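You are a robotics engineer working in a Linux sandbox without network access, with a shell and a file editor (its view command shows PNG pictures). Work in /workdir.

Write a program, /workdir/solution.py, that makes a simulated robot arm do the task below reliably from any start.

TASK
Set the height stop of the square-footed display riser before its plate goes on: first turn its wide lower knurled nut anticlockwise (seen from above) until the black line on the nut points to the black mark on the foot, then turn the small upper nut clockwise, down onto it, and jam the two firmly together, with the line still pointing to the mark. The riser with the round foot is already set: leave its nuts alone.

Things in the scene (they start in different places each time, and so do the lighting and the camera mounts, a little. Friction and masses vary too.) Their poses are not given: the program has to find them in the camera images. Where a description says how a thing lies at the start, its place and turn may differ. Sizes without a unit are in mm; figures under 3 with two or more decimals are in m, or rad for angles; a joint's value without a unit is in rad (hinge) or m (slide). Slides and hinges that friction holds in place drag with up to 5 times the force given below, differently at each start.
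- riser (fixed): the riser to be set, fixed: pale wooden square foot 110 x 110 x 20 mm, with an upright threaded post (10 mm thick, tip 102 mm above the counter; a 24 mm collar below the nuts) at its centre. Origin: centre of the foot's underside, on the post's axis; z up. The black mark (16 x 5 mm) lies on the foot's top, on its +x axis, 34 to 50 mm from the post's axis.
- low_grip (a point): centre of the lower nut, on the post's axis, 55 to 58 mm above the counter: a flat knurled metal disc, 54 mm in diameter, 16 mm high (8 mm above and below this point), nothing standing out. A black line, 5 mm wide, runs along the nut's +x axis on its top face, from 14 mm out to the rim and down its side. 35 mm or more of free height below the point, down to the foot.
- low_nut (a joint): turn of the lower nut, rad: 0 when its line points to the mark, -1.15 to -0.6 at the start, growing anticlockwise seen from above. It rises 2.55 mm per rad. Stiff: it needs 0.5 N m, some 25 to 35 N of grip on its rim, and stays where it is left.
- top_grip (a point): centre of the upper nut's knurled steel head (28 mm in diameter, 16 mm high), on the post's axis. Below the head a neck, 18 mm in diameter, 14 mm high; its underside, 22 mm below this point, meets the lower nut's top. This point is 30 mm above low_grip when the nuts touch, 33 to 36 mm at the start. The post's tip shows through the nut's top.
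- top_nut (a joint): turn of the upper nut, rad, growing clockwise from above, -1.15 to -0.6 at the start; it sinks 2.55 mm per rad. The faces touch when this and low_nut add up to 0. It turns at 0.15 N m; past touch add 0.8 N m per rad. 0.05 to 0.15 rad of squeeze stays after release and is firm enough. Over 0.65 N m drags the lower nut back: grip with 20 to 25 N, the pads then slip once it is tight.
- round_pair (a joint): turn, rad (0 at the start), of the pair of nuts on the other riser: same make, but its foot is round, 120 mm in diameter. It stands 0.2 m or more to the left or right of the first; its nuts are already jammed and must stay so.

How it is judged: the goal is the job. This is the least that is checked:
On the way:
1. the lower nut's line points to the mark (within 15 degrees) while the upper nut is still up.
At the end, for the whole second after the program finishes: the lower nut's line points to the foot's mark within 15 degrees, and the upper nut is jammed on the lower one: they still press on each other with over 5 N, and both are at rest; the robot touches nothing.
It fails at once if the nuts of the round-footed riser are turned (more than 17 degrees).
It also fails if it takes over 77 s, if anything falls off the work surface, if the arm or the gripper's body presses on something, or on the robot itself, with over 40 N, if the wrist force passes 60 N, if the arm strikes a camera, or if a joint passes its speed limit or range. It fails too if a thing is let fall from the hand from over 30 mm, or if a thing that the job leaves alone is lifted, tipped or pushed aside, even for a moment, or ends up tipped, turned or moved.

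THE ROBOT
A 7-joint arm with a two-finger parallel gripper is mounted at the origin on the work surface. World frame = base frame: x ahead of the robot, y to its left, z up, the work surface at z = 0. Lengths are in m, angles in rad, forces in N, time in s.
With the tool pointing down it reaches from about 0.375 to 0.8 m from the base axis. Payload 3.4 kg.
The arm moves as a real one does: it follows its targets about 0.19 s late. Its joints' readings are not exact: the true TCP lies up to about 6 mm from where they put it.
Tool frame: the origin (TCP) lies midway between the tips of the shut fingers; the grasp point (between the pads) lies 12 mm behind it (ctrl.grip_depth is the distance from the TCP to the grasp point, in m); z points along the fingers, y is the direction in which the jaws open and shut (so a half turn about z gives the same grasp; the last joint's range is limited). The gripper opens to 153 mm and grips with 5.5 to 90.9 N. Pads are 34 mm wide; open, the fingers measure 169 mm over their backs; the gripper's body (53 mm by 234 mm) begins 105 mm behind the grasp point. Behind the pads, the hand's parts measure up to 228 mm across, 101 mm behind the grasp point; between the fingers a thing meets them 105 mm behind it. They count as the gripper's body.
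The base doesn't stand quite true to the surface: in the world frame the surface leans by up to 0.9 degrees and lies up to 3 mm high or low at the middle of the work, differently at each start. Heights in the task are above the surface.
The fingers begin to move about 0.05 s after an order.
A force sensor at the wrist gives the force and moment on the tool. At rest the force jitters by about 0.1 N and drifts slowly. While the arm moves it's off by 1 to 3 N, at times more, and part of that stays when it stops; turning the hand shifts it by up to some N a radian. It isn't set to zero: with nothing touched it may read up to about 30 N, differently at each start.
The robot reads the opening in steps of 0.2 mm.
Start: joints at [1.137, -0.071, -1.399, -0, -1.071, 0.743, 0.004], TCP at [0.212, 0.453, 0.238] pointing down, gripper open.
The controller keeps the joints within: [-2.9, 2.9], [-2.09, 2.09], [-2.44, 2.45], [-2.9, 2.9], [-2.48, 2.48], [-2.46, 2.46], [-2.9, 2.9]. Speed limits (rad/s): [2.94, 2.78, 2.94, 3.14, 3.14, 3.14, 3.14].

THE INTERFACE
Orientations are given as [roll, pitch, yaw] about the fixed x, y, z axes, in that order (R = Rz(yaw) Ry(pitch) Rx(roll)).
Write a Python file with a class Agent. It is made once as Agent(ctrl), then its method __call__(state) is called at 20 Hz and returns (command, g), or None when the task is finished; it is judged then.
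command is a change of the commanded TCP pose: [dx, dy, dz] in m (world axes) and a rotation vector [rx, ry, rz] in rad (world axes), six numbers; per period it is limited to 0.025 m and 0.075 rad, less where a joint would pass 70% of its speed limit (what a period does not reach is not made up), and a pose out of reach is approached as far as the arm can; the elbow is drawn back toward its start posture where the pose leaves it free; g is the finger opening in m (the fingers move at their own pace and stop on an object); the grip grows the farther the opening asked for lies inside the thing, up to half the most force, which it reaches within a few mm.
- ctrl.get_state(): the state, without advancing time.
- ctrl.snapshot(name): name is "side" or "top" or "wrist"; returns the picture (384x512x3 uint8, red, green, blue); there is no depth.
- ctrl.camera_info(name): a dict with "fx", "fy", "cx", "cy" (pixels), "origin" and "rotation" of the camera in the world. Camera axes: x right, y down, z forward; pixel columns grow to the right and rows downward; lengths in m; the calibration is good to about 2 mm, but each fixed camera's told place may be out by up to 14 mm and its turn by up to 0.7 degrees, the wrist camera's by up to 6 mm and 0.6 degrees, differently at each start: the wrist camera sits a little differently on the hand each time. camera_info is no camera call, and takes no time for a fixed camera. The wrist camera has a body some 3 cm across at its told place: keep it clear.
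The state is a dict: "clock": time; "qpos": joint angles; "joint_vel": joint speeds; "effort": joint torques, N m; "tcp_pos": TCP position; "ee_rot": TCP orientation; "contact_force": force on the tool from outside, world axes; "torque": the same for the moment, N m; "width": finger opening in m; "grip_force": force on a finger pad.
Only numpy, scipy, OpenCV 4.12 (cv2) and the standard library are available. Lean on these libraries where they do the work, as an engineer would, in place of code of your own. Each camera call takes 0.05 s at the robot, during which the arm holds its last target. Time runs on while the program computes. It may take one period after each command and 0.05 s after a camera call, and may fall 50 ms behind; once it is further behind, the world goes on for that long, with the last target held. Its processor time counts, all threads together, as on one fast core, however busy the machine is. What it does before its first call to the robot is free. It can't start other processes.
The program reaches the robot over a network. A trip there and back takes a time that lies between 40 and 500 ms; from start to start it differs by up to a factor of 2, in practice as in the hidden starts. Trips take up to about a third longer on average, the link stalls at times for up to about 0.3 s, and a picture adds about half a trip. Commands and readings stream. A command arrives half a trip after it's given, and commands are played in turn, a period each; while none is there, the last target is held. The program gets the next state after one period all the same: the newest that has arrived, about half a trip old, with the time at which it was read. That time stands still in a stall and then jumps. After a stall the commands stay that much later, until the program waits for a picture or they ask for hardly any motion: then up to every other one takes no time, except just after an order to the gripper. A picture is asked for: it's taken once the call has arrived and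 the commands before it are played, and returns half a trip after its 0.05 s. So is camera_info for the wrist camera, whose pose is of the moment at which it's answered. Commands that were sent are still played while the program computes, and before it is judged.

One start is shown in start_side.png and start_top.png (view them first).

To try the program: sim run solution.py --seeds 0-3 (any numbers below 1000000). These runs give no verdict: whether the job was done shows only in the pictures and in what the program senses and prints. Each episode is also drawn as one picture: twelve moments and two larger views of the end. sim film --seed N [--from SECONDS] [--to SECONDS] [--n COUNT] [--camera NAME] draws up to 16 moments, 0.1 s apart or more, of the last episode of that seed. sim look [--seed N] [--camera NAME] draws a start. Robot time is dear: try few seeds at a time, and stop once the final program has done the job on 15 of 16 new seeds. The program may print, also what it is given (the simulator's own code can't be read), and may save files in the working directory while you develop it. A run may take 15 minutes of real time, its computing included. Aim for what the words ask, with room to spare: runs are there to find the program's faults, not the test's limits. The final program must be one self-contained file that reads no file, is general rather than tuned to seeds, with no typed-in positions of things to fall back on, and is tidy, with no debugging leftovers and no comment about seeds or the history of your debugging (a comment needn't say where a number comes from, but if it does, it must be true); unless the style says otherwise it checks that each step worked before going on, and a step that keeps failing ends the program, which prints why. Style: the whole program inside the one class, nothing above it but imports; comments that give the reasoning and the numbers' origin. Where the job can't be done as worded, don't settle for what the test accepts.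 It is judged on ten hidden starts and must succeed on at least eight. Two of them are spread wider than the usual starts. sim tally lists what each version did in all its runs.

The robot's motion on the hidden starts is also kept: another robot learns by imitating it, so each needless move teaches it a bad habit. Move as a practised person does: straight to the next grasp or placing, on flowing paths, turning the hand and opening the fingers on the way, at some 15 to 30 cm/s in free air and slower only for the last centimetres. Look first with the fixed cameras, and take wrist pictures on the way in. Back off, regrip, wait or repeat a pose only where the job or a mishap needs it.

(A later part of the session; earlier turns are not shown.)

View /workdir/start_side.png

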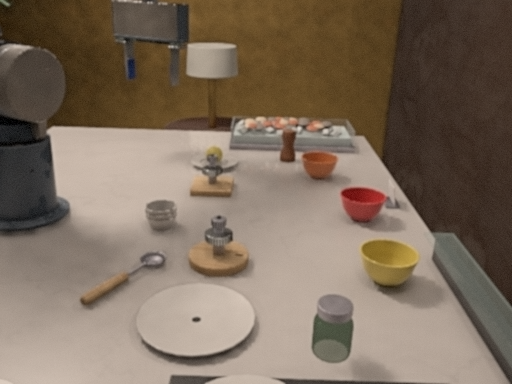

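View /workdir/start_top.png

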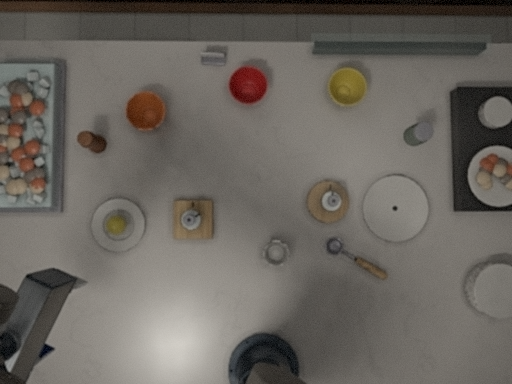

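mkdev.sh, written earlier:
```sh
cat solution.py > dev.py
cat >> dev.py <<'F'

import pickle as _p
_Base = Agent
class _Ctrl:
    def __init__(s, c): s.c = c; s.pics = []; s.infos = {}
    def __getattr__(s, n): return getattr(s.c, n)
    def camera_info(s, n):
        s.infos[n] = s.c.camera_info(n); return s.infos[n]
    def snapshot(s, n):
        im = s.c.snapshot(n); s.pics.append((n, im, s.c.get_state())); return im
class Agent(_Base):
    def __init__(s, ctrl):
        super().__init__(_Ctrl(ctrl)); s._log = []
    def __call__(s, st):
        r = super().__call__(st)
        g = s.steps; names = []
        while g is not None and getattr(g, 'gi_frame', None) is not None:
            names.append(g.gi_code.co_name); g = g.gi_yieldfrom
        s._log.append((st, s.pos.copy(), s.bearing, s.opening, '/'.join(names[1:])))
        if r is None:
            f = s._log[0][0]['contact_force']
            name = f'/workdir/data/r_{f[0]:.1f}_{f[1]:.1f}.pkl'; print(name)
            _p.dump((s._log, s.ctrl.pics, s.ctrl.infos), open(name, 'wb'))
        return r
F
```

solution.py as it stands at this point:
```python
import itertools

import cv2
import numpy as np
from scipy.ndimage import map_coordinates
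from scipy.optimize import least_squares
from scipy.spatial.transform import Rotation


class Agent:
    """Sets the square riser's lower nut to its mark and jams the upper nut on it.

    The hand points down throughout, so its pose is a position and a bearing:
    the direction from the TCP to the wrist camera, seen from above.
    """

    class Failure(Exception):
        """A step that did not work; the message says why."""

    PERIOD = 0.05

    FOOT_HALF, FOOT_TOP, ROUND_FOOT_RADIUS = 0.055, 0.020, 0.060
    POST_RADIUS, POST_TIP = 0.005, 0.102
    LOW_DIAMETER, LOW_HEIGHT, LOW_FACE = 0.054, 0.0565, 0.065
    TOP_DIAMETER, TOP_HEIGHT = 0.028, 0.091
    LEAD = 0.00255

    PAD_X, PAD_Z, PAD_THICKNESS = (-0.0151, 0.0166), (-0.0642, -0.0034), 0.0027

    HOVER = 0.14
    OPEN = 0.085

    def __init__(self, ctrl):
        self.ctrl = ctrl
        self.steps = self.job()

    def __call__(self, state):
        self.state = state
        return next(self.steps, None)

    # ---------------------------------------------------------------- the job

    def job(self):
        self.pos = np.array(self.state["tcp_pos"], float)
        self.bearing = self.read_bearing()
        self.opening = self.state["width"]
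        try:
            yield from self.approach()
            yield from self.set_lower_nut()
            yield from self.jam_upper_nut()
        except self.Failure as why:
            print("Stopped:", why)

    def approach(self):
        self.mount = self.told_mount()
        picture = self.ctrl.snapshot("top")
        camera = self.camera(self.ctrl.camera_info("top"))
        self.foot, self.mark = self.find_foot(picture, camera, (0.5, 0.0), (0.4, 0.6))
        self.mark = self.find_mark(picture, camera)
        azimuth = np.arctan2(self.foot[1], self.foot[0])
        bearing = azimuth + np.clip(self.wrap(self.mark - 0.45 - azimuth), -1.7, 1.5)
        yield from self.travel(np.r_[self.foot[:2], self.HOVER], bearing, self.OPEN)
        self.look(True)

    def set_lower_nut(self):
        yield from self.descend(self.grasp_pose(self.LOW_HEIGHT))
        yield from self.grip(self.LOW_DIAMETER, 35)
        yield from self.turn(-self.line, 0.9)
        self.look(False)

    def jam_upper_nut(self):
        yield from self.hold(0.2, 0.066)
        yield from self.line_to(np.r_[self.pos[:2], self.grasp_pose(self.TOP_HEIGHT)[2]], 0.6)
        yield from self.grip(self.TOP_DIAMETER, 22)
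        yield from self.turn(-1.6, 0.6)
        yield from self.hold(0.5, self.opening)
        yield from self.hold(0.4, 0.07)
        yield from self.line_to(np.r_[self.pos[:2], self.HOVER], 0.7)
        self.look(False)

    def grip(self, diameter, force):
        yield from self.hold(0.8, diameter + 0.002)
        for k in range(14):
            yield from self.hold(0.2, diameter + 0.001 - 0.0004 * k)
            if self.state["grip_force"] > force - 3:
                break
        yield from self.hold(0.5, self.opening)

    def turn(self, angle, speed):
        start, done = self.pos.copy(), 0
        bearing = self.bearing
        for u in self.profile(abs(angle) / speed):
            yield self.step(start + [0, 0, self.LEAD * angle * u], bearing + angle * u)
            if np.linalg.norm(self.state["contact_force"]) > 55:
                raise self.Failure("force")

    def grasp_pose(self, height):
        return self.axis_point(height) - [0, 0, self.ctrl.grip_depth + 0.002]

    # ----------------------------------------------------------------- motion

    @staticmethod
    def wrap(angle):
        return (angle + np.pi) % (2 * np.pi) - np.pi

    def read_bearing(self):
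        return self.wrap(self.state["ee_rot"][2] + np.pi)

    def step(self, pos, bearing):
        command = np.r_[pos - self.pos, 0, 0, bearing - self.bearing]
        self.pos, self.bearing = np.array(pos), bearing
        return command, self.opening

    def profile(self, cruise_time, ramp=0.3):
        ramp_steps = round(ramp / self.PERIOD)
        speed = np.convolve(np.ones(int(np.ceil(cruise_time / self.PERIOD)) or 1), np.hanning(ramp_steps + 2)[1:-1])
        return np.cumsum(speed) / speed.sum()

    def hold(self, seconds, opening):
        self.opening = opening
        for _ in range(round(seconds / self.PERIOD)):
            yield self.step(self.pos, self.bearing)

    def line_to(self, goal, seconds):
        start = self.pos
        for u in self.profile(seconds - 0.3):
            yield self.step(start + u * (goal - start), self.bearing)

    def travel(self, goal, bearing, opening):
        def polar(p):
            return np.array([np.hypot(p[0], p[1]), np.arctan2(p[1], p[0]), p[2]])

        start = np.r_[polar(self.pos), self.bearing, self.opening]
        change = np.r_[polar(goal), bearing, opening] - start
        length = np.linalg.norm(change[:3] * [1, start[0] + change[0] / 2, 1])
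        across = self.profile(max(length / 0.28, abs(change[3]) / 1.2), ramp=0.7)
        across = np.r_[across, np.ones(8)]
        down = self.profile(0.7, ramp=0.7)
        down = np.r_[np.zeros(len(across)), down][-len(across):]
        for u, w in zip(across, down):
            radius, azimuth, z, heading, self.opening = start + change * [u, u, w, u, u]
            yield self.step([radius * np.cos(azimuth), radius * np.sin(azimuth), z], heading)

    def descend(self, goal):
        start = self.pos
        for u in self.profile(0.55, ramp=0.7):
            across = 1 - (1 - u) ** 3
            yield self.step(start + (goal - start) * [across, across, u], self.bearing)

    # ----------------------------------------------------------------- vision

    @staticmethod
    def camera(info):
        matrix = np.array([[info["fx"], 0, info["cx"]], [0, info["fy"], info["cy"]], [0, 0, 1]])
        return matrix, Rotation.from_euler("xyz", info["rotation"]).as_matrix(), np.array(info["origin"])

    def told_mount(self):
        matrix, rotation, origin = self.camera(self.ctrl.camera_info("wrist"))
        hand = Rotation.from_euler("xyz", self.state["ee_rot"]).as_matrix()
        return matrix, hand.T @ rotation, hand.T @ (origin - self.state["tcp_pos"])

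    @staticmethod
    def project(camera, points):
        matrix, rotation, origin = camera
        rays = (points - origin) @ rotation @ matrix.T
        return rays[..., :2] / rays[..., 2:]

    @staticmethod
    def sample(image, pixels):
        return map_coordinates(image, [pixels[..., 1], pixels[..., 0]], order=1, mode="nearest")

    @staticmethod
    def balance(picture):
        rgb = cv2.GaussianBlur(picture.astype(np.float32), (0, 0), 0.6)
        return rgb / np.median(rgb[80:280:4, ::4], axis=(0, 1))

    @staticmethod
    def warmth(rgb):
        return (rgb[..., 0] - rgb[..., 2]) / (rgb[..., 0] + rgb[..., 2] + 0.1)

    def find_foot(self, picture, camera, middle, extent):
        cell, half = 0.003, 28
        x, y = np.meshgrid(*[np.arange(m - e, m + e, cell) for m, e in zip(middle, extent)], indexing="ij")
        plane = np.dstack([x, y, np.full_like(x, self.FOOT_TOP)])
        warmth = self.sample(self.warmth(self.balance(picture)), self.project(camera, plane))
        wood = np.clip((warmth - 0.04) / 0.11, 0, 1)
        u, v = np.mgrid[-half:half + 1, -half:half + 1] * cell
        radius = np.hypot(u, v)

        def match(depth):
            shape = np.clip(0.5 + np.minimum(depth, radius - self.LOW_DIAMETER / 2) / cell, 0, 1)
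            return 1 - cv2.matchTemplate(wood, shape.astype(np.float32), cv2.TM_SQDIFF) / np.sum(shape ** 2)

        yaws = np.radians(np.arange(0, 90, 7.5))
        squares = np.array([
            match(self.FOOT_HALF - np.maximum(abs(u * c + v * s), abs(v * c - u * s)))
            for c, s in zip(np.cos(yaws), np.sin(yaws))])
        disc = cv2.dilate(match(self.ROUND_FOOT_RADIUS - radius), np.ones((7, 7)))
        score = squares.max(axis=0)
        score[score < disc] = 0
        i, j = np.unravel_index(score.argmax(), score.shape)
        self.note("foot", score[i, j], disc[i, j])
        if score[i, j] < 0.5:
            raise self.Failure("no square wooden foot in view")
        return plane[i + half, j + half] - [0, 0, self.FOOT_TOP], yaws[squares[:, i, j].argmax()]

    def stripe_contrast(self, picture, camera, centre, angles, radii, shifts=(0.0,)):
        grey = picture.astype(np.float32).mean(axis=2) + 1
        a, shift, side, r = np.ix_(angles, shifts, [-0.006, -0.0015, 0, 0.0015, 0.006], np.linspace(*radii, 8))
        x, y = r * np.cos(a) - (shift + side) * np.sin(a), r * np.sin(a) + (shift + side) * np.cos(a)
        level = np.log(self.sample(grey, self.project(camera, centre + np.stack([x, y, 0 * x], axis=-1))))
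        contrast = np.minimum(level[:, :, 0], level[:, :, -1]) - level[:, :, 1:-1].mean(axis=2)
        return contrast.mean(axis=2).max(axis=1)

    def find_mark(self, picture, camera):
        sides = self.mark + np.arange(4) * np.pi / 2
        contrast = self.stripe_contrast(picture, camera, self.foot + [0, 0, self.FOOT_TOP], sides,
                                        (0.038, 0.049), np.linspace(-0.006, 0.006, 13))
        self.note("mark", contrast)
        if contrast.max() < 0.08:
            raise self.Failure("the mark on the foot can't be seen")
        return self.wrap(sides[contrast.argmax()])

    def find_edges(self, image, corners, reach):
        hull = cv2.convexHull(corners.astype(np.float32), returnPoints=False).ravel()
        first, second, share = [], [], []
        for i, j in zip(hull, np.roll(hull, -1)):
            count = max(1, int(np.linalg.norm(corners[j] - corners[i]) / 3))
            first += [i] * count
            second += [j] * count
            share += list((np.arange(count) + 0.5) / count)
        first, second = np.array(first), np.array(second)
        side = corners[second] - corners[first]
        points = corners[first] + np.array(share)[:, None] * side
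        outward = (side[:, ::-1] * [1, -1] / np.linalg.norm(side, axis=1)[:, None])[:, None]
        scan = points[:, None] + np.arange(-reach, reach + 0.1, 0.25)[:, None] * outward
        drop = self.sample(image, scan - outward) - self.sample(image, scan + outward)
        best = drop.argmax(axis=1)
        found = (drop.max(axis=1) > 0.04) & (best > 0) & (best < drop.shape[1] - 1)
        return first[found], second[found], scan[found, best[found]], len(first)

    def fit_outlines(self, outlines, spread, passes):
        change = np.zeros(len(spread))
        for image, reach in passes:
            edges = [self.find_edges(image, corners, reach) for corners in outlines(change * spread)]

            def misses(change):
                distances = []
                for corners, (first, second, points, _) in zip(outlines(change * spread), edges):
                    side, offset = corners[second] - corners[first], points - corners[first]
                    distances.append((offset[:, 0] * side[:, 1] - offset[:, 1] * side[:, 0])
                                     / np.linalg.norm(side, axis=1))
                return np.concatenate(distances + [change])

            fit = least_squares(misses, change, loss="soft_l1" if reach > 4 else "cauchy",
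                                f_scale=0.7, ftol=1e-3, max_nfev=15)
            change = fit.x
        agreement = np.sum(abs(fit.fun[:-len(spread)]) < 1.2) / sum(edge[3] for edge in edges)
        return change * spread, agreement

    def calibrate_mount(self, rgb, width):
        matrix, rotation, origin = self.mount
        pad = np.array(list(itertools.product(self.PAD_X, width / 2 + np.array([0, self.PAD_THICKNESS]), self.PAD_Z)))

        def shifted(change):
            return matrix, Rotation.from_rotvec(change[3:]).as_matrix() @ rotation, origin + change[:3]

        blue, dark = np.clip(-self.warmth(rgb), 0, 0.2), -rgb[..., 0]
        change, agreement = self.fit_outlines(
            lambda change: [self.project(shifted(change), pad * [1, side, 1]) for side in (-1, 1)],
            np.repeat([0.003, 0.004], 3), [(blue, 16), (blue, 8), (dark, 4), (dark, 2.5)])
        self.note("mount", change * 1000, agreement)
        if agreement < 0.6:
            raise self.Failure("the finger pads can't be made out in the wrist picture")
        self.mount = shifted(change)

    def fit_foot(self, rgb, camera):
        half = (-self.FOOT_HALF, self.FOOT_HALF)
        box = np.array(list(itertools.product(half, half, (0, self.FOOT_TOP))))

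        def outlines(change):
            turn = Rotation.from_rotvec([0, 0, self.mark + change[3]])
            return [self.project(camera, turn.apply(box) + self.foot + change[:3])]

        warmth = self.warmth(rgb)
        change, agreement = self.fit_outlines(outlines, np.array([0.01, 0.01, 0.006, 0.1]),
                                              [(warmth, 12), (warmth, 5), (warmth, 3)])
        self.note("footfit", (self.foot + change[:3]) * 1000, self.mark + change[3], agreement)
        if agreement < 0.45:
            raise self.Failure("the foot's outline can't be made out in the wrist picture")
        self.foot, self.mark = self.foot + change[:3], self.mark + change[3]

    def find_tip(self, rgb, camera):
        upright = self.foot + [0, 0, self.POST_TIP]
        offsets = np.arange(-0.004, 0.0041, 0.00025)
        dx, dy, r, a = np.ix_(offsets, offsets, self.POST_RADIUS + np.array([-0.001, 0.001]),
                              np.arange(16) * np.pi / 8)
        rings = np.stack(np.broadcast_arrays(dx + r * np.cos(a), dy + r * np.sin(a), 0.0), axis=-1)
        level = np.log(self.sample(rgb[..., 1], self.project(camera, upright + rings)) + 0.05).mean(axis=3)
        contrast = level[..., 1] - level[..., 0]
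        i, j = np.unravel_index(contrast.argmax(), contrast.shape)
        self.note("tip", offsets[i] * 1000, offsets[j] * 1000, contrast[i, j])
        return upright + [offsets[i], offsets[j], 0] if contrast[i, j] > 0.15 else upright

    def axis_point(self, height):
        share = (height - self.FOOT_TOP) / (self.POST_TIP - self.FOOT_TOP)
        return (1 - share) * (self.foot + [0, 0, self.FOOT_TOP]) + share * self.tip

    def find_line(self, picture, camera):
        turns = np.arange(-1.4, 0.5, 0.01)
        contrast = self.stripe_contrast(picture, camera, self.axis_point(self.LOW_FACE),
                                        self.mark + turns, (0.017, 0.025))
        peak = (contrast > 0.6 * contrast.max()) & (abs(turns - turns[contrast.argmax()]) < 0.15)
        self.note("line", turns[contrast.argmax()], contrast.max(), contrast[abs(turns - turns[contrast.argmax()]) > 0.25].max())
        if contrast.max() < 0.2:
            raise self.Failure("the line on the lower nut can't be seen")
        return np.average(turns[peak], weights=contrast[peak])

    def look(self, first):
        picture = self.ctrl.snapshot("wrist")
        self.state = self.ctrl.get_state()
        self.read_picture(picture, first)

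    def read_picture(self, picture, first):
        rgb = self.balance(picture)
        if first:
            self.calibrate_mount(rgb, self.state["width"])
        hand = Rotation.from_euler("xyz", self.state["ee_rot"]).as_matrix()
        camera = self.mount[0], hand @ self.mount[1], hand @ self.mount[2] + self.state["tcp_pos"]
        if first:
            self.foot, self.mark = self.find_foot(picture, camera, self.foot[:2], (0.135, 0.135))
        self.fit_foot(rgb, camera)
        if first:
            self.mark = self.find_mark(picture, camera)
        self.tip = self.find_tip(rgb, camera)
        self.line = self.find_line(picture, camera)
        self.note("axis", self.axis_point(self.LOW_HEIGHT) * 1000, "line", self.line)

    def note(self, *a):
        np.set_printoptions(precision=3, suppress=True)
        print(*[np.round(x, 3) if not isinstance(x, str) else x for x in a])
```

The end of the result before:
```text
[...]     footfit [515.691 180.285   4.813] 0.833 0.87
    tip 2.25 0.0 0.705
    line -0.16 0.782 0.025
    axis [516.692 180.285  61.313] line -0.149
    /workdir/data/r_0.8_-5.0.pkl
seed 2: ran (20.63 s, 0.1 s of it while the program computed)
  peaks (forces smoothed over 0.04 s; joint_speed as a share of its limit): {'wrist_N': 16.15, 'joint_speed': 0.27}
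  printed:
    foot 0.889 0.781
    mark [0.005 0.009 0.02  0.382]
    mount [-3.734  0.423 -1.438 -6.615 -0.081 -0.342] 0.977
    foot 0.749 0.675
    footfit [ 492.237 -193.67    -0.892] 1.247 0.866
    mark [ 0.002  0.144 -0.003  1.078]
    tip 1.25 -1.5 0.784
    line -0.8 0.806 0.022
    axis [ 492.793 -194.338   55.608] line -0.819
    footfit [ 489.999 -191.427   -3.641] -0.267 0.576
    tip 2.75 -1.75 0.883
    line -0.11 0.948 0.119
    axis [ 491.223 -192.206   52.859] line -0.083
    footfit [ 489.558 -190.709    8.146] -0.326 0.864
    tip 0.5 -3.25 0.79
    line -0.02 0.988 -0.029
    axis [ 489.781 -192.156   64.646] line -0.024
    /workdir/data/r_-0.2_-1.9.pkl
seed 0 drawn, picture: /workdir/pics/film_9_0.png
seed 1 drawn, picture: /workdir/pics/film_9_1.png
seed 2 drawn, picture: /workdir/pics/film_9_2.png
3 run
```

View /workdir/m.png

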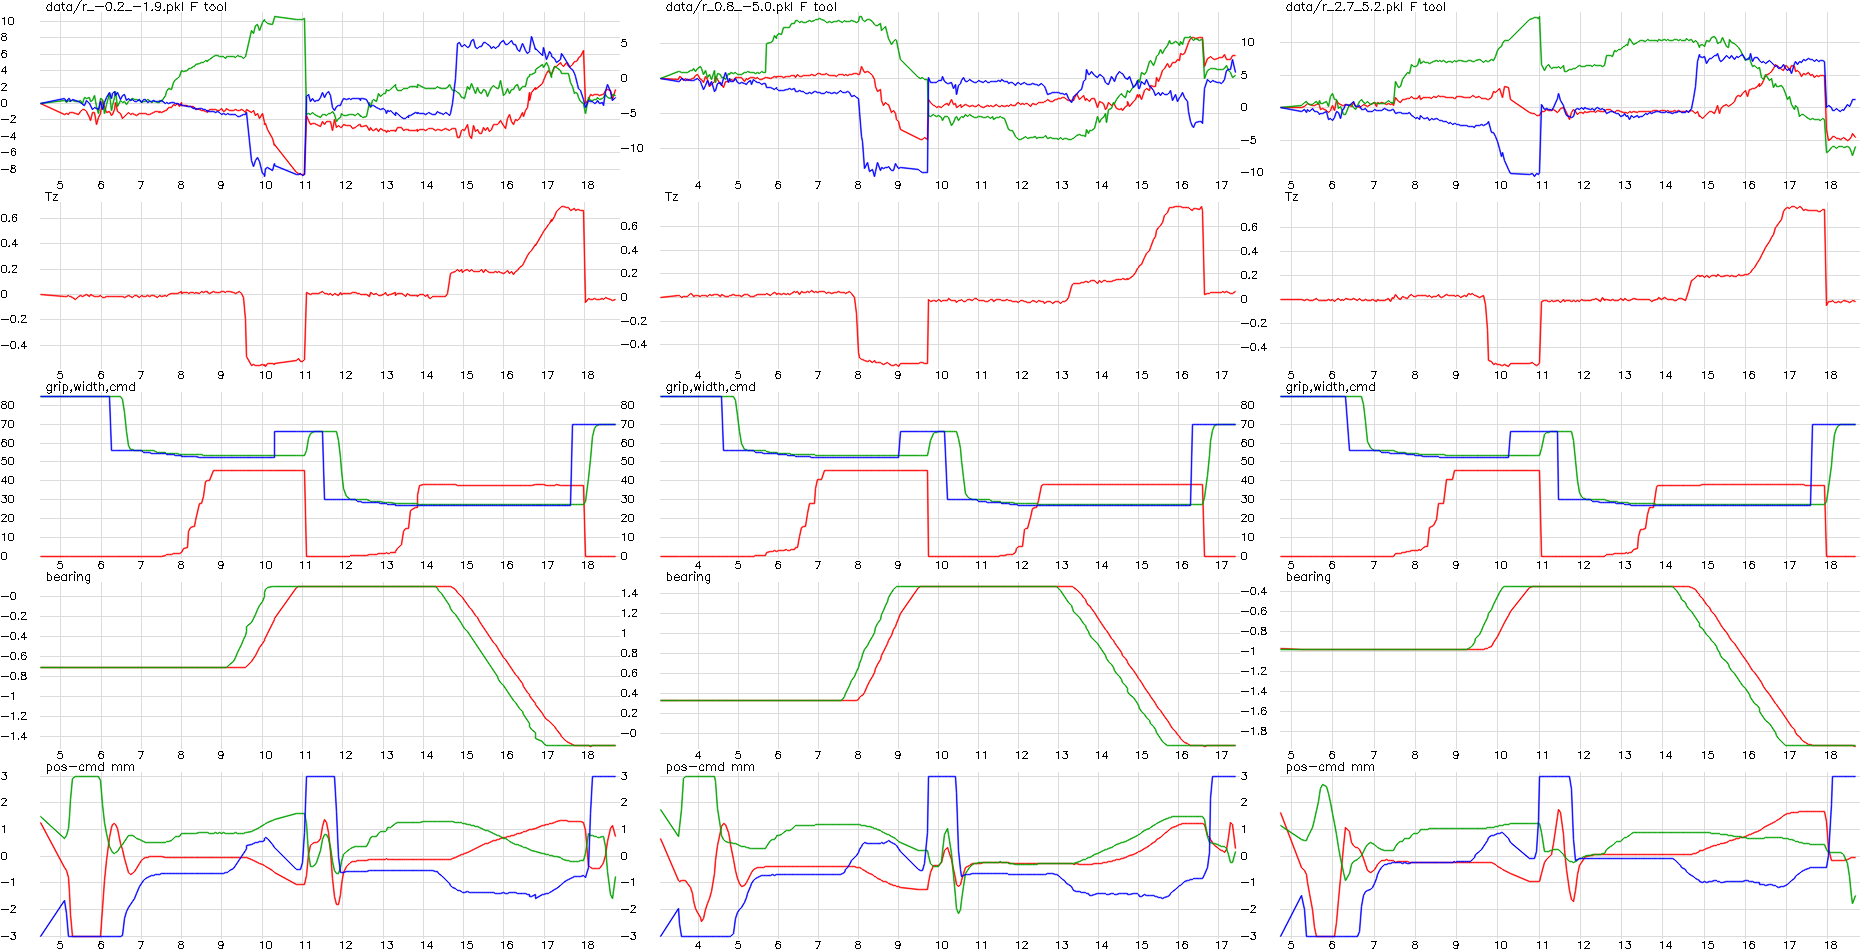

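```bash
cd /workdir; cat > solution.py <<'E'
import itertools

import cv2
import numpy as np
from scipy.ndimage import map_coordinates
from scipy.optimize import least_squares
from scipy.spatial.transform import Rotation


class Agent:
    """Turns the square riser's lower nut to its mark and jams the upper nut on it.

    The top camera finds the riser. One wrist picture on the way in places the
    post relative to the finger pads, which cancels the errors of the camera
    mount and of the joint readings. The lower nut is turned by the angle seen,
    the upper one until the wrist torque shows that it is tight.

    The hand points down throughout, so its pose is a position and a bearing:
    the direction from the TCP to the wrist camera, seen from above. Steps that
    move the robot are generators that yield one command per period.
    Units are m, rad, N and s.
    """

    class Failure(Exception):
        """A step that did not work; the message says why."""

    PERIOD = 0.05
    ATTEMPTS = 3

    # Sizes from the task. Heights are above the counter, mid-range where they vary.
    FOOT_HALF, FOOT_TOP, ROUND_FOOT_RADIUS = 0.055, 0.020, 0.060
    LOW_DIAMETER, LOW_HEIGHT, LOW_FACE = 0.054, 0.0565, 0.0655
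    TOP_DIAMETER, TOP_HEIGHT = 0.028, 0.091
    LEAD = 0.00255            # rise of a nut per rad anticlockwise
    JAM_STIFFNESS = 0.8       # N m per rad past touch
    # The post shows as a dark spot between the upper nut's top (99 mm) and its own tip (102 mm).
    POST_RADIUS, TIP_HEIGHT = 0.005, 0.100

    # The blue pads' extent in the tool frame, fitted to wrist pictures.
    PAD_X, PAD_Z, PAD_THICKNESS = (-0.0151, 0.0166), (-0.0642, -0.0034), 0.0027
    GRIP_STIFFNESS = 29e3     # measured: N of grip per m that the order lies inside a nut

    LOW_FORCE = 41            # above the 25 to 35 N that the stiff nut needs
    TOP_FORCE = 22            # the task's 20 to 25 N: the pads slip before the lower nut is dragged
    SQUEEZE = 0.35            # rad past touch: 0.43 N m, two thirds of what drags the lower nut
    FORCE_LIMIT = 35          # contact force at which to let go, well short of the 60 N allowed
    HOVER = 0.14              # TCP height for pictures, about 4 cm above the post
    OPEN = 0.085              # finger opening that leaves most of the foot in view

    def __init__(self, ctrl):
        self.ctrl = ctrl
        self.foot = None              # centre of the foot's underside
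        self.mark = None              # direction of the foot's mark
        self.tip = None               # centre of the post's tip
        self.line = None              # turn of the lower nut's line from the mark
        self.upper_turned = False
        self.steps = self.job()

    def __call__(self, state):
        self.state = state
        return next(self.steps, None)

    # ---------------------------------------------------------------- the job

    def job(self):
        self.pos = np.array(self.state["tcp_pos"], float)
        self.bearing = self.read_bearing()
        self.opening = self.state["width"]
        self.told_mount = self.read_mount()
        for attempt in range(1, self.ATTEMPTS + 1):
            try:
                if self.foot is None:
                    self.look_from_top()
                yield from self.approach()
                if self.upper_turned:
                    yield from self.loosen_upper_nut()
                yield from self.set_lower_nut()
                yield from self.jam_upper_nut()
                yield from self.withdraw()
                self.check_result()
                return
            except self.Failure as why:
                print(f"Attempt {attempt} failed: {why}.")
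                yield from self.withdraw()
        print("Giving up: the riser is not set.")

    def approach(self):
        """Go above the riser and measure it with the wrist camera."""
        yield from self.travel(np.r_[self.foot[:2], self.HOVER], self.working_bearing())
        picture, rgb = self.take_wrist_picture()
        self.idle_force = np.array(self.state["contact_force"])
        self.mount = self.calibrate_mount(rgb)
        camera = self.wrist_camera(self.state["ee_rot"])
        # The search area holds the foot's template plus 5 cm for the top camera's error.
        foot, yaw = self.find_foot(rgb, camera, self.foot[:2], (0.135, 0.135))
        self.foot, yaw = self.fit_foot(rgb, camera, foot, yaw)
        self.mark = self.find_mark(picture, camera, self.foot, yaw)
        if abs(self.working_bearing() - self.bearing) > 0.6:
            raise self.Failure("the mark is on another side of the foot than the top camera showed")
        self.tip = self.find_tip(rgb, camera)
        self.line = self.find_line(picture, camera)

    def working_bearing(self):
        """Camera midway between line and mark, so that the upper nut hides neither.

        The last joint reads about azimuth - bearing; starting within 1.5 rad of
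        zero leaves room for both turns inside its 2.9 rad.
        """
        azimuth = np.arctan2(self.foot[1], self.foot[0])
        return azimuth + np.clip(self.wrap(self.mark - 0.45 - azimuth), -1.5, 1.5)

    def set_lower_nut(self):
        yield from self.descend(self.grasp_point(self.LOW_HEIGHT), self.LOW_DIAMETER + 0.016)
        yield from self.grip(self.LOW_DIAMETER, self.LOW_FORCE)
        for _ in range(3):
            yield from self.turn(-self.line)
            # The picture is taken while the lagging hand ends its turn. The nut
            # turns with the camera, so read with the ordered bearing it shows
            # where the line will come to rest.
            picture, rgb = self.take_wrist_picture()
            camera = self.wrist_camera([np.pi, 0, self.bearing - np.pi])
            self.line = self.find_line(picture, camera, self.find_tip(rgb, camera))
            self.note("after turn", self.line)
            if abs(self.line) < np.radians(5):
                return
        raise self.Failure("the lower nut does not follow the hand to the mark")

    def jam_upper_nut(self):
        # The fingers answer sooner than the arm, so they are clear before it rises.
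        self.opening = self.LOW_DIAMETER + 0.012
        yield from self.move(self.grasp_point(self.TOP_HEIGHT), 0.2)
        yield from self.grip(self.TOP_DIAMETER, self.TOP_FORCE)
        self.upper_turned = True

        start = self.bearing
        # Without a touch, stop after the widest gap (1.15 rad) and the squeeze, with 0.25 rad to spare.
        goal, speed = 1.4 + self.SQUEEZE, 0.0
        turns, torques, touch = [], [], None
        while not turns or turns[-1] < goal - 0.04:
            # Brisk while the gap (0.6 rad or more) is surely open, then slow enough
            # that the readings, about half a second behind, show the touch in time.
            ordered = start - self.bearing
            speed = min(speed + 0.15, 0.8 if ordered < 0.45 else max(speed - 0.05, 0.45),
                        np.sqrt(4 * max(goal - ordered, 0)))
            yield self.screw(-min(speed * self.PERIOD, max(goal - ordered, 0)))
            turns.append(self.wrap(start - self.read_bearing()))
            torques.append(self.state["torque"][2])
            if len(turns) * self.PERIOD > 8:
                raise self.Failure("the hand does not finish turning the upper nut")
            # The sensor has an offset, so the torque is taken relative to the free run.
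            free = [torque for turn, torque in zip(turns, torques) if 0.1 < turn < 0.45]
            rise = np.median(torques[-3:]) - np.median(free) if free else 0.0
            if touch is None and turns[-1] > 0.45 and rise > 0.06:
                touch = turns[-2] - rise / self.JAM_STIFFNESS
                goal = max(touch + self.SQUEEZE, start - self.bearing)
        self.note("jam", touch or 0, goal, rise, np.median(free) - torques[0], self.state["grip_force"])
        # 0.12 N m stands for 0.15 rad of squeeze, the most that stays after release.
        if rise < 0.12:
            raise self.Failure("the upper nut did not tighten")

    def loosen_upper_nut(self):
        """For a second attempt: open a gap that leaves 0.6 rad once the lower nut is set."""
        yield from self.descend(self.grasp_point(self.TOP_HEIGHT), self.TOP_DIAMETER + 0.016)
        yield from self.grip(self.TOP_DIAMETER, self.LOW_FORCE)
        yield from self.turn(0.75 - self.line)
        self.upper_turned = False
        yield from self.hold(0.3)
        self.opening = self.OPEN
        yield from self.hold(0.4)

    def withdraw(self):
        if self.pos[2] < self.HOVER - 0.001:
            self.opening = self.OPEN
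            yield from self.move(np.r_[self.pos[:2], self.HOVER], 0.3)

    def check_result(self):
        """See that jamming has left the line on the mark."""
        picture, rgb = self.take_wrist_picture()
        camera = self.wrist_camera(self.state["ee_rot"])
        self.foot, self.mark = self.fit_foot(rgb, camera, self.foot, self.mark)
        self.tip = self.find_tip(rgb, camera)
        error = np.degrees(self.find_line(picture, camera))
        if abs(error) > 10:
            raise self.Failure(f"the line ended {error:.0f} degrees off the mark")
        print(f"Done: nuts jammed, line {error:.1f} degrees off the mark.")

    # ----------------------------------------------------------------- motion

    @staticmethod
    def wrap(angle):
        return (angle + np.pi) % (2 * np.pi) - np.pi

    def read_bearing(self):
        return self.wrap(self.state["ee_rot"][2] + np.pi)

    def grasp_point(self, height):
        """TCP for a nut at this height; 2 mm deeper, as the pads end short of the fingertips."""
        return self.axis_point(height, self.tip) - [0, 0, self.ctrl.grip_depth + 0.002]

    def step(self, pos, bearing):
        """The command that takes the ordered pose to this one."""
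        command = np.r_[pos - self.pos, 0, 0, bearing - self.bearing]
        self.pos, self.bearing = np.array(pos), bearing
        return command, self.opening

    def check_force(self):
        force = np.linalg.norm(self.state["contact_force"] - self.idle_force)
        if force > self.FORCE_LIMIT:
            raise self.Failure(f"the hand presses on the riser with {force:.0f} N")

    def profile(self, seconds, ramp):
        """Progress from 0 to 1 per period: a steady move of `seconds`, its ends eased over `ramp`."""
        steady = np.ones(max(1, int(np.ceil(seconds / self.PERIOD))))
        speed = np.convolve(steady, np.hanning(round(ramp / self.PERIOD) + 2)[1:-1])
        return np.cumsum(speed) / speed.sum()

    def hold(self, seconds):
        for _ in range(round(seconds / self.PERIOD)):
            yield self.step(self.pos, self.bearing)

    def move(self, goal, seconds):
        start = self.pos
        for u in self.profile(seconds, ramp=0.4):
            yield self.step(start + u * (goal - start), self.bearing)

    def travel(self, goal, bearing):
        """Sweep round the base (a chord can pass too near it) at 28 cm/s, turning the hand on the way.

        The path curves down and ends vertically: the lagging arm has then settled
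        sideways when the picture is taken, without having to wait for it.
        """
        def polar(p):
            return np.array([np.hypot(p[0], p[1]), np.arctan2(p[1], p[0]), p[2]])

        start = np.r_[polar(self.pos), self.bearing, self.opening]
        change = np.r_[polar(goal), bearing, self.OPEN] - start
        length = np.hypot(change[0], change[1] * (start[0] + change[0] / 2))
        across = np.r_[self.profile(max(length / 0.28, abs(change[3]) / 1.2, 0.4), ramp=0.7), np.ones(8)]
        down = self.profile(0.7, ramp=0.7)
        for u, w in zip(across, np.pad(down, (len(across) - len(down), 0))):
            radius, azimuth, z, heading, self.opening = start + change * [u, u, w, u, u]
            yield self.step([radius * np.cos(azimuth), radius * np.sin(azimuth), z], heading)

    def descend(self, goal, opening):
        """Go down round the post; the sideways correction is made first, well above the lower nut."""
        start, start_opening = self.pos, self.opening
        for u in self.profile(0.5, ramp=0.7):
            self.check_force()
            across = 1 - (1 - u) ** 3
            self.opening = start_opening + u * (opening - start_opening)
            yield self.step(start + (goal - start) * [across, across, u], self.bearing)

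    def grip(self, diameter, force):
        """Close softly, while the arm settles, and trim the order until the force is within 3 N."""
        start, goal = self.opening, diameter - force / self.GRIP_STIFFNESS
        for u in self.profile(0.15, ramp=0.35):
            self.opening = start + u * (goal - start)
            yield self.step(self.pos, self.bearing)
        for _ in range(3):
            readings = []
            while len(readings) * self.PERIOD < 1.2:
                self.check_force()
                yield self.step(self.pos, self.bearing)
                readings.append(self.state["grip_force"])
                on_nut = abs(self.state["width"] - diameter) < 0.003
                if on_nut and len(readings) > 1 and np.allclose(readings[-2:], force, rtol=0, atol=3):
                    return
            self.opening -= (force - readings[-1]) / self.GRIP_STIFFNESS
        raise self.Failure(f"no proper grip on the {diameter * 1000:.0f} mm nut")

    def screw(self, angle):
        """The command that turns the held nut anticlockwise, following the thread."""
        self.check_force()
        return self.step(self.pos + [0, 0, self.LEAD * angle], self.bearing + angle)

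    def turn(self, angle):
        for share in np.diff(self.profile(abs(angle) / 0.9, ramp=0.4), prepend=0):
            yield self.screw(share * angle)

    # ---------------------------------------------------------------- cameras

    @staticmethod
    def camera(info):
        """A camera is (intrinsic matrix, rotation, origin)."""
        matrix = np.array([[info["fx"], 0, info["cx"]], [0, info["fy"], info["cy"]], [0, 0, 1]])
        return matrix, Rotation.from_euler("xyz", info["rotation"]).as_matrix(), np.array(info["origin"])

    def read_mount(self):
        """The wrist camera in the tool frame, as told; asked once, with the arm at rest."""
        matrix, rotation, origin = self.camera(self.ctrl.camera_info("wrist"))
        hand = Rotation.from_euler("xyz", self.state["ee_rot"]).as_matrix()
        return matrix, hand.T @ rotation, hand.T @ (origin - self.state["tcp_pos"])

    def wrist_camera(self, hand_angles):
        matrix, rotation, origin = self.mount
        hand = Rotation.from_euler("xyz", hand_angles).as_matrix()
        return matrix, hand @ rotation, hand @ origin + self.state["tcp_pos"]

    def take_wrist_picture(self):
        picture = self.ctrl.snapshot("wrist")
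        self.state = self.ctrl.get_state()
        return picture, self.balance(picture)

    def look_from_top(self):
        picture = self.ctrl.snapshot("top")
        camera = self.camera(self.ctrl.camera_info("top"))
        # The search area covers the counter within the arm's reach ahead of the base.
        foot, yaw = self.find_foot(self.balance(picture), camera, (0.5, 0.0), (0.4, 0.65))
        self.foot, self.mark = foot, self.find_mark(picture, camera, foot, yaw)

    @staticmethod
    def project(camera, points):
        matrix, rotation, origin = camera
        rays = (points - origin) @ rotation @ matrix.T
        return rays[..., :2] / rays[..., 2:]

    @staticmethod
    def sample(image, pixels):
        return map_coordinates(image, [pixels[..., 1], pixels[..., 0]], order=1, mode="nearest")

    @staticmethod
    def balance(picture):
        """Colours relative to the counter, which fills most of the middle rows, whatever the light."""
        rgb = cv2.GaussianBlur(picture.astype(np.float32), (0, 0), 0.6)
        return rgb / np.median(rgb[80:280:4, ::4], axis=(0, 1))

    @staticmethod
    def warmth(rgb):
        """Red against blue: about 0 on the counter and on metal, 0.2 on wood, negative on the pads."""
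        return (rgb[..., 0] - rgb[..., 2]) / (rgb[..., 0] + rgb[..., 2] + 0.1)

    # ----------------------------------------------------- finding the riser

    def find_foot(self, rgb, camera, middle, extent):
        """Rough place and yaw (modulo 90 degrees) of the square foot.

        In a plan view of the wood colour, look for a square with the nut's grey
        hole in it, at a place where the round foot's shape fits less well.
        """
        cell, half = 0.003, 28
        x, y = np.meshgrid(*[np.arange(m - e, m + e, cell) for m, e in zip(middle, extent)], indexing="ij")
        plane = np.dstack([x, y, np.full_like(x, self.FOOT_TOP)])
        wood = np.clip((self.sample(self.warmth(rgb), self.project(camera, plane)) - 0.04) / 0.11, 0, 1)
        u, v = np.mgrid[-half:half + 1, -half:half + 1] * cell
        radius = np.hypot(u, v)

        def match(inside):
            shape = np.clip(0.5 + np.minimum(inside, radius - self.LOW_DIAMETER / 2) / cell, 0, 1)
            return 1 - cv2.matchTemplate(wood, shape.astype(np.float32), cv2.TM_SQDIFF) / np.sum(shape ** 2)

        yaws = np.radians(np.arange(0, 90, 7.5))
        squares = np.array([match(self.FOOT_HALF - np.maximum(abs(u * c + v * s), abs(v * c - u * s)))
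                            for c, s in zip(np.cos(yaws), np.sin(yaws))])
        disc = cv2.dilate(match(self.ROUND_FOOT_RADIUS - radius), np.ones((7, 7)))
        score = squares.max(axis=0)
        score[score < disc] = 0
        i, j = np.unravel_index(score.argmax(), score.shape)
        self.note("foot", score[i, j], disc[i, j])
        if score[i, j] < 0.5:     # the foot scores about 0.8, other things below 0.45
            raise self.Failure("no square wooden foot is in view")
        return plane[i + half, j + half] - [0, 0, self.FOOT_TOP], yaws[squares[:, i, j].argmax()]

    def fit_foot(self, rgb, camera, foot, yaw):
        """Exact place and yaw of the foot from its outline; its known size gives the depth."""
        sides = (-self.FOOT_HALF, self.FOOT_HALF)
        box = np.array(list(itertools.product(sides, sides, (0, self.FOOT_TOP))))

        def outlines(change):
            turned = Rotation.from_rotvec([0, 0, yaw + change[3]]).apply(box)
            return [self.project(camera, turned + foot + change[:3])]

        warmth = self.warmth(rgb)
        change, agreement = self.fit_outlines(outlines, np.array([0.01, 0.01, 0.006, 0.1]),
                                              [(warmth, 12), (warmth, 5), (warmth, 3)])
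        self.note("footfit", (foot + change[:3]) * 1000, yaw + change[3], agreement)
        if agreement < 0.45:      # the fingers may hide a part
            raise self.Failure("the foot's outline can't be made out")
        return foot + change[:3], yaw + change[3]

    def calibrate_mount(self, rgb):
        """Correct the told wrist camera until the pads appear where the picture shows them."""
        matrix, rotation, origin = self.told_mount
        faces = self.state["width"] / 2 + np.array([0, self.PAD_THICKNESS])
        pad = np.array(list(itertools.product(self.PAD_X, faces, self.PAD_Z)))

        def corrected(change):
            return matrix, Rotation.from_rotvec(change[3:]).as_matrix() @ rotation, origin + change[:3]

        def outlines(change):
            return [self.project(corrected(change), pad * [1, side, 1]) for side in (-1, 1)]

        # Blueness can't be mistaken from afar; darkness has the sharper edges.
        blue, dark = np.clip(-self.warmth(rgb), 0, 0.2), -rgb[..., 0]
        change, agreement = self.fit_outlines(outlines, np.repeat([0.003, 0.004], 3),
                                              [(blue, 16), (blue, 8), (dark, 4), (dark, 2.5)])
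        self.note("mount", change * 1000, agreement)
        if agreement < 0.6:
            raise self.Failure("the finger pads can't be made out")
        return corrected(change)

    def fit_outlines(self, outlines, spread, passes):
        """Fit convex shapes to image edges.

        `outlines(change)` gives each shape's corners in pixels and `spread` the
        likely size of each parameter. Each pass names an image in which the
        shapes are bright and how many pixels to search. Returns the parameters
        and the share of the outlines that ends up on an edge.
        """
        scaled = np.zeros(len(spread))
        for image, reach in passes:
            edges = [self.find_edges(image, corners, reach) for corners in outlines(scaled * spread)]

            def misses(trial):
                distances = []
                for corners, (first, second, points, _) in zip(outlines(trial * spread), edges):
                    side, offset = corners[second] - corners[first], points - corners[first]
                    cross = offset[:, 0] * side[:, 1] - offset[:, 1] * side[:, 0]
                    distances.append(cross / np.linalg.norm(side, axis=1))
                return np.concatenate(distances + [trial])

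            fit = least_squares(misses, scaled, loss="soft_l1" if reach > 4 else "cauchy",
                                f_scale=0.7, ftol=1e-3, max_nfev=15)
            scaled = fit.x
        on_edge = np.sum(abs(fit.fun[:-len(spread)]) < 1.2)
        return scaled * spread, on_edge / sum(searched for *_, searched in edges)

    def find_edges(self, image, corners, reach):
        """Every 3 pixels along the corners' hull, find the steepest outward drop in the image.

        Returns the two corners that each edge point belongs to, the points, and
        the number of places searched.
        """
        hull = cv2.convexHull(corners.astype(np.float32), returnPoints=False).ravel()
        following = np.roll(hull, -1)
        counts = np.maximum(1, np.linalg.norm(corners[following] - corners[hull], axis=1) // 3).astype(int)
        first, second = np.repeat(hull, counts), np.repeat(following, counts)
        share = np.concatenate([(np.arange(count) + 0.5) / count for count in counts])
        side = corners[second] - corners[first]
        points = corners[first] + share[:, None] * side
        outward = (side[:, ::-1] * [1, -1] / np.linalg.norm(side, axis=1)[:, None])[:, None]
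        scan = points[:, None] + np.arange(-reach, reach + 0.1, 0.25)[:, None] * outward
        drop = self.sample(image, scan - outward) - self.sample(image, scan + outward)
        best = drop.argmax(axis=1)
        found = (drop.max(axis=1) > 0.04) & (best > 0) & (best < drop.shape[1] - 1)
        return first[found], second[found], scan[found, best[found]], len(first)

    def find_tip(self, rgb, camera):
        """The post's dark tip, within 4 mm of upright above the foot: it shows how the post leans."""
        upright = self.foot + [0, 0, self.TIP_HEIGHT]
        offsets = np.linspace(-0.004, 0.004, 33)
        dx, dy, r, a = np.ix_(offsets, offsets, self.POST_RADIUS + np.array([-0.001, 0.001]),
                              np.arange(16) * np.pi / 8)
        rings = np.stack(np.broadcast_arrays(dx + r * np.cos(a), dy + r * np.sin(a), 0.0), axis=-1)
        level = np.log(self.sample(rgb[..., 1], self.project(camera, upright + rings)) + 0.05).mean(axis=3)
        contrast = level[..., 1] - level[..., 0]
        i, j = np.unravel_index(contrast.argmax(), contrast.shape)
        self.note("tip", offsets[i] * 1000, offsets[j] * 1000, contrast[i, j])
        return upright + [offsets[i], offsets[j], 0] if contrast[i, j] > 0.15 else upright

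    def axis_point(self, height, tip):
        share = (height - self.FOOT_TOP) / (self.TIP_HEIGHT - self.FOOT_TOP)
        return (1 - share) * (self.foot + [0, 0, self.FOOT_TOP]) + share * tip

    def stripe_contrast(self, picture, camera, centre, angles, radii, shifts=(0.0,)):
        """For each angle, how much darker (log) a 5 mm radial stripe is than both of its sides.

        Asking for both sides keeps the edge of a shadow from counting. The best
        of the sideways `shifts` is taken.
        """
        grey = picture.astype(np.float32).mean(axis=2) + 1
        a, shift, side, r = np.ix_(angles, shifts, [-0.006, -0.0015, 0, 0.0015, 0.006], np.linspace(*radii, 8))
        x, y = r * np.cos(a) - (shift + side) * np.sin(a), r * np.sin(a) + (shift + side) * np.cos(a)
        level = np.log(self.sample(grey, self.project(camera, centre + np.stack([x, y, 0 * x], axis=-1))))
        contrast = np.minimum(level[:, :, 0], level[:, :, -1]) - level[:, :, 1:-1].mean(axis=2)
        return contrast.mean(axis=2).max(axis=1)

    def find_mark(self, picture, camera, foot, yaw):
        """Direction of that side of the foot which bears the mark (34 to 50 mm from the post)."""
        sides = yaw + np.arange(4) * np.pi / 2
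        contrast = self.stripe_contrast(picture, camera, foot + [0, 0, self.FOOT_TOP], sides,
                                        (0.038, 0.049), np.linspace(-0.006, 0.006, 13))
        self.note("mark", contrast)
        if contrast.max() < 0.08:
            raise self.Failure("the mark on the foot can't be seen")
        return self.wrap(sides[contrast.argmax()])

    def find_line(self, picture, camera, tip=None):
        """Turn of the lower nut's line (14 to 27 mm from the post) from the mark."""
        turns = np.arange(-1.4, 0.5, 0.01)
        centre = self.axis_point(self.LOW_FACE, self.tip if tip is None else tip)
        contrast = self.stripe_contrast(picture, camera, centre, self.mark + turns, (0.017, 0.025))
        if contrast.max() < 0.2:
            raise self.Failure("the line on the lower nut can't be seen")
        peak = (contrast > 0.6 * contrast.max()) & (abs(turns - turns[contrast.argmax()]) < 0.15)
        self.note("line", turns[contrast.argmax()], contrast.max(), contrast[abs(turns - turns[contrast.argmax()]) > 0.25].max())
        return np.average(turns[peak], weights=contrast[peak])

    def note(self, *a):
        np.set_printoptions(precision=3, suppress=True)
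        print(*[np.round(x, 3) if not isinstance(x, str) else x for x in a])
E
mkdir -p old; mv data/r_* old/; bash mkdev.sh; sim run dev.py --seeds 3-5; python3 plot.py data/r_*
```

View /workdir/m.png

```text
seed 3: ran (14.98 s, 0.06 s of it while the program computed)
  peaks (forces smoothed over 0.04 s; joint_speed as a share of its limit): {'wrist_N': 16.65, 'joint_speed': 0.27}
  printed:
    foot 0.899 0.779
    mark [ 0.43   0.001 -0.088 -0.035]
    mount [ 1.285  0.605  1.743  2.032 -0.932  4.236] 0.955
    foot 0.81 0.683
    footfit [425.03  195.036  -3.287] -0.01 0.859
    mark [ 0.92   0.018 -0.037 -0.09 ]
    tip -1.0 1.0 0.782
    line -1.09 0.888 0.013
    tip -1.5 1.0 0.989
    line -0.01 0.779 -0.024
    after turn -0.042
    jam 1.014 1.364 0.213 0.193 22.008
    footfit [422.382 195.581   2.284] -0.013 0.947
    tip 0.0 0.75 0.46
    line 0.04 0.978 -0.036
    Done: nuts jammed, line 2.0 degrees off the mark.
    /workdir/data/r_2.5_0.0.pkl
seed 4: ran (15.49 s, 0.06 s of it while the program computed)
  peaks (forces smoothed over 0.04 s; joint_speed as a share of its limit): {'wrist_N': 14.61, 'joint_speed': 0.28}
  printed:
    foot 0.864 0.765
    mark [-0.002 -0.024  0.004  0.424]
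    mount [ 1.892 -0.063 -5.086 -0.663 -0.914  7.309] 0.929
    foot 0.847 0.705
    footfit [ 579.837 -237.728   -0.293] 1.183 0.954
    mark [0.009 0.025 0.002 0.73 ]
    tip 0.75 1.0 0.588
    line -0.85 0.8 0.033
    tip -0.75 0.75 0.977
    line -0.02 0.732 -0.005
    after turn -0.015
    jam 0.754 1.104 0.272 0.144 22.112
    footfit [ 577.628 -236.302    6.446] -0.389 0.924
    tip 1.5 0.25 0.416
    line 0.04 0.765 0.028
    Done: nuts jammed, line 2.0 degrees off the mark.
    /workdir/data/r_-6.2_-0.5.pkl
seed 5: ran (13.32 s, 0.06 s of it while the program computed)
  peaks (forces smoothed over 0.04 s; joint_speed as a share of its limit): {'wrist_N': 14.47, 'joint_speed': 0.26}
  printed:
    foot 0.927 0.837
    mark [ 0.01   0.029 -0.085  0.224]
    mount [ 4.911  2.278 -2.578 -0.632  0.038 -3.278] 0.884
    foot 0.808 0.71
    footfit [502.998  96.973  -0.917] 1.08 0.846
    mark [ 0.012  0.023 -0.038  0.564]
    tip 0.25 0.75 1.101
    line -0.59 1.015 -0.036
    tip -0.75 2.0 1.433
    line -0.01 0.958 0.005
    after turn -0.006
    jam 0.352 0.728 0.134 0.271 21.982
    footfit [500.595  97.129   6.431] -0.487 0.846
    tip 0.75 1.0 0.983
    line 0.0 0.749 0.016
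    Done: nuts jammed, line -0.5 degrees off the mark.
    /workdir/data/r_1.2_-6.1.pkl
seed 3 drawn, picture: /workdir/pics/film_12_3.png
seed 4 drawn, picture: /workdir/pics/film_12_4.png
seed 5 drawn, picture: /workdir/pics/film_12_5.png
3 run
```

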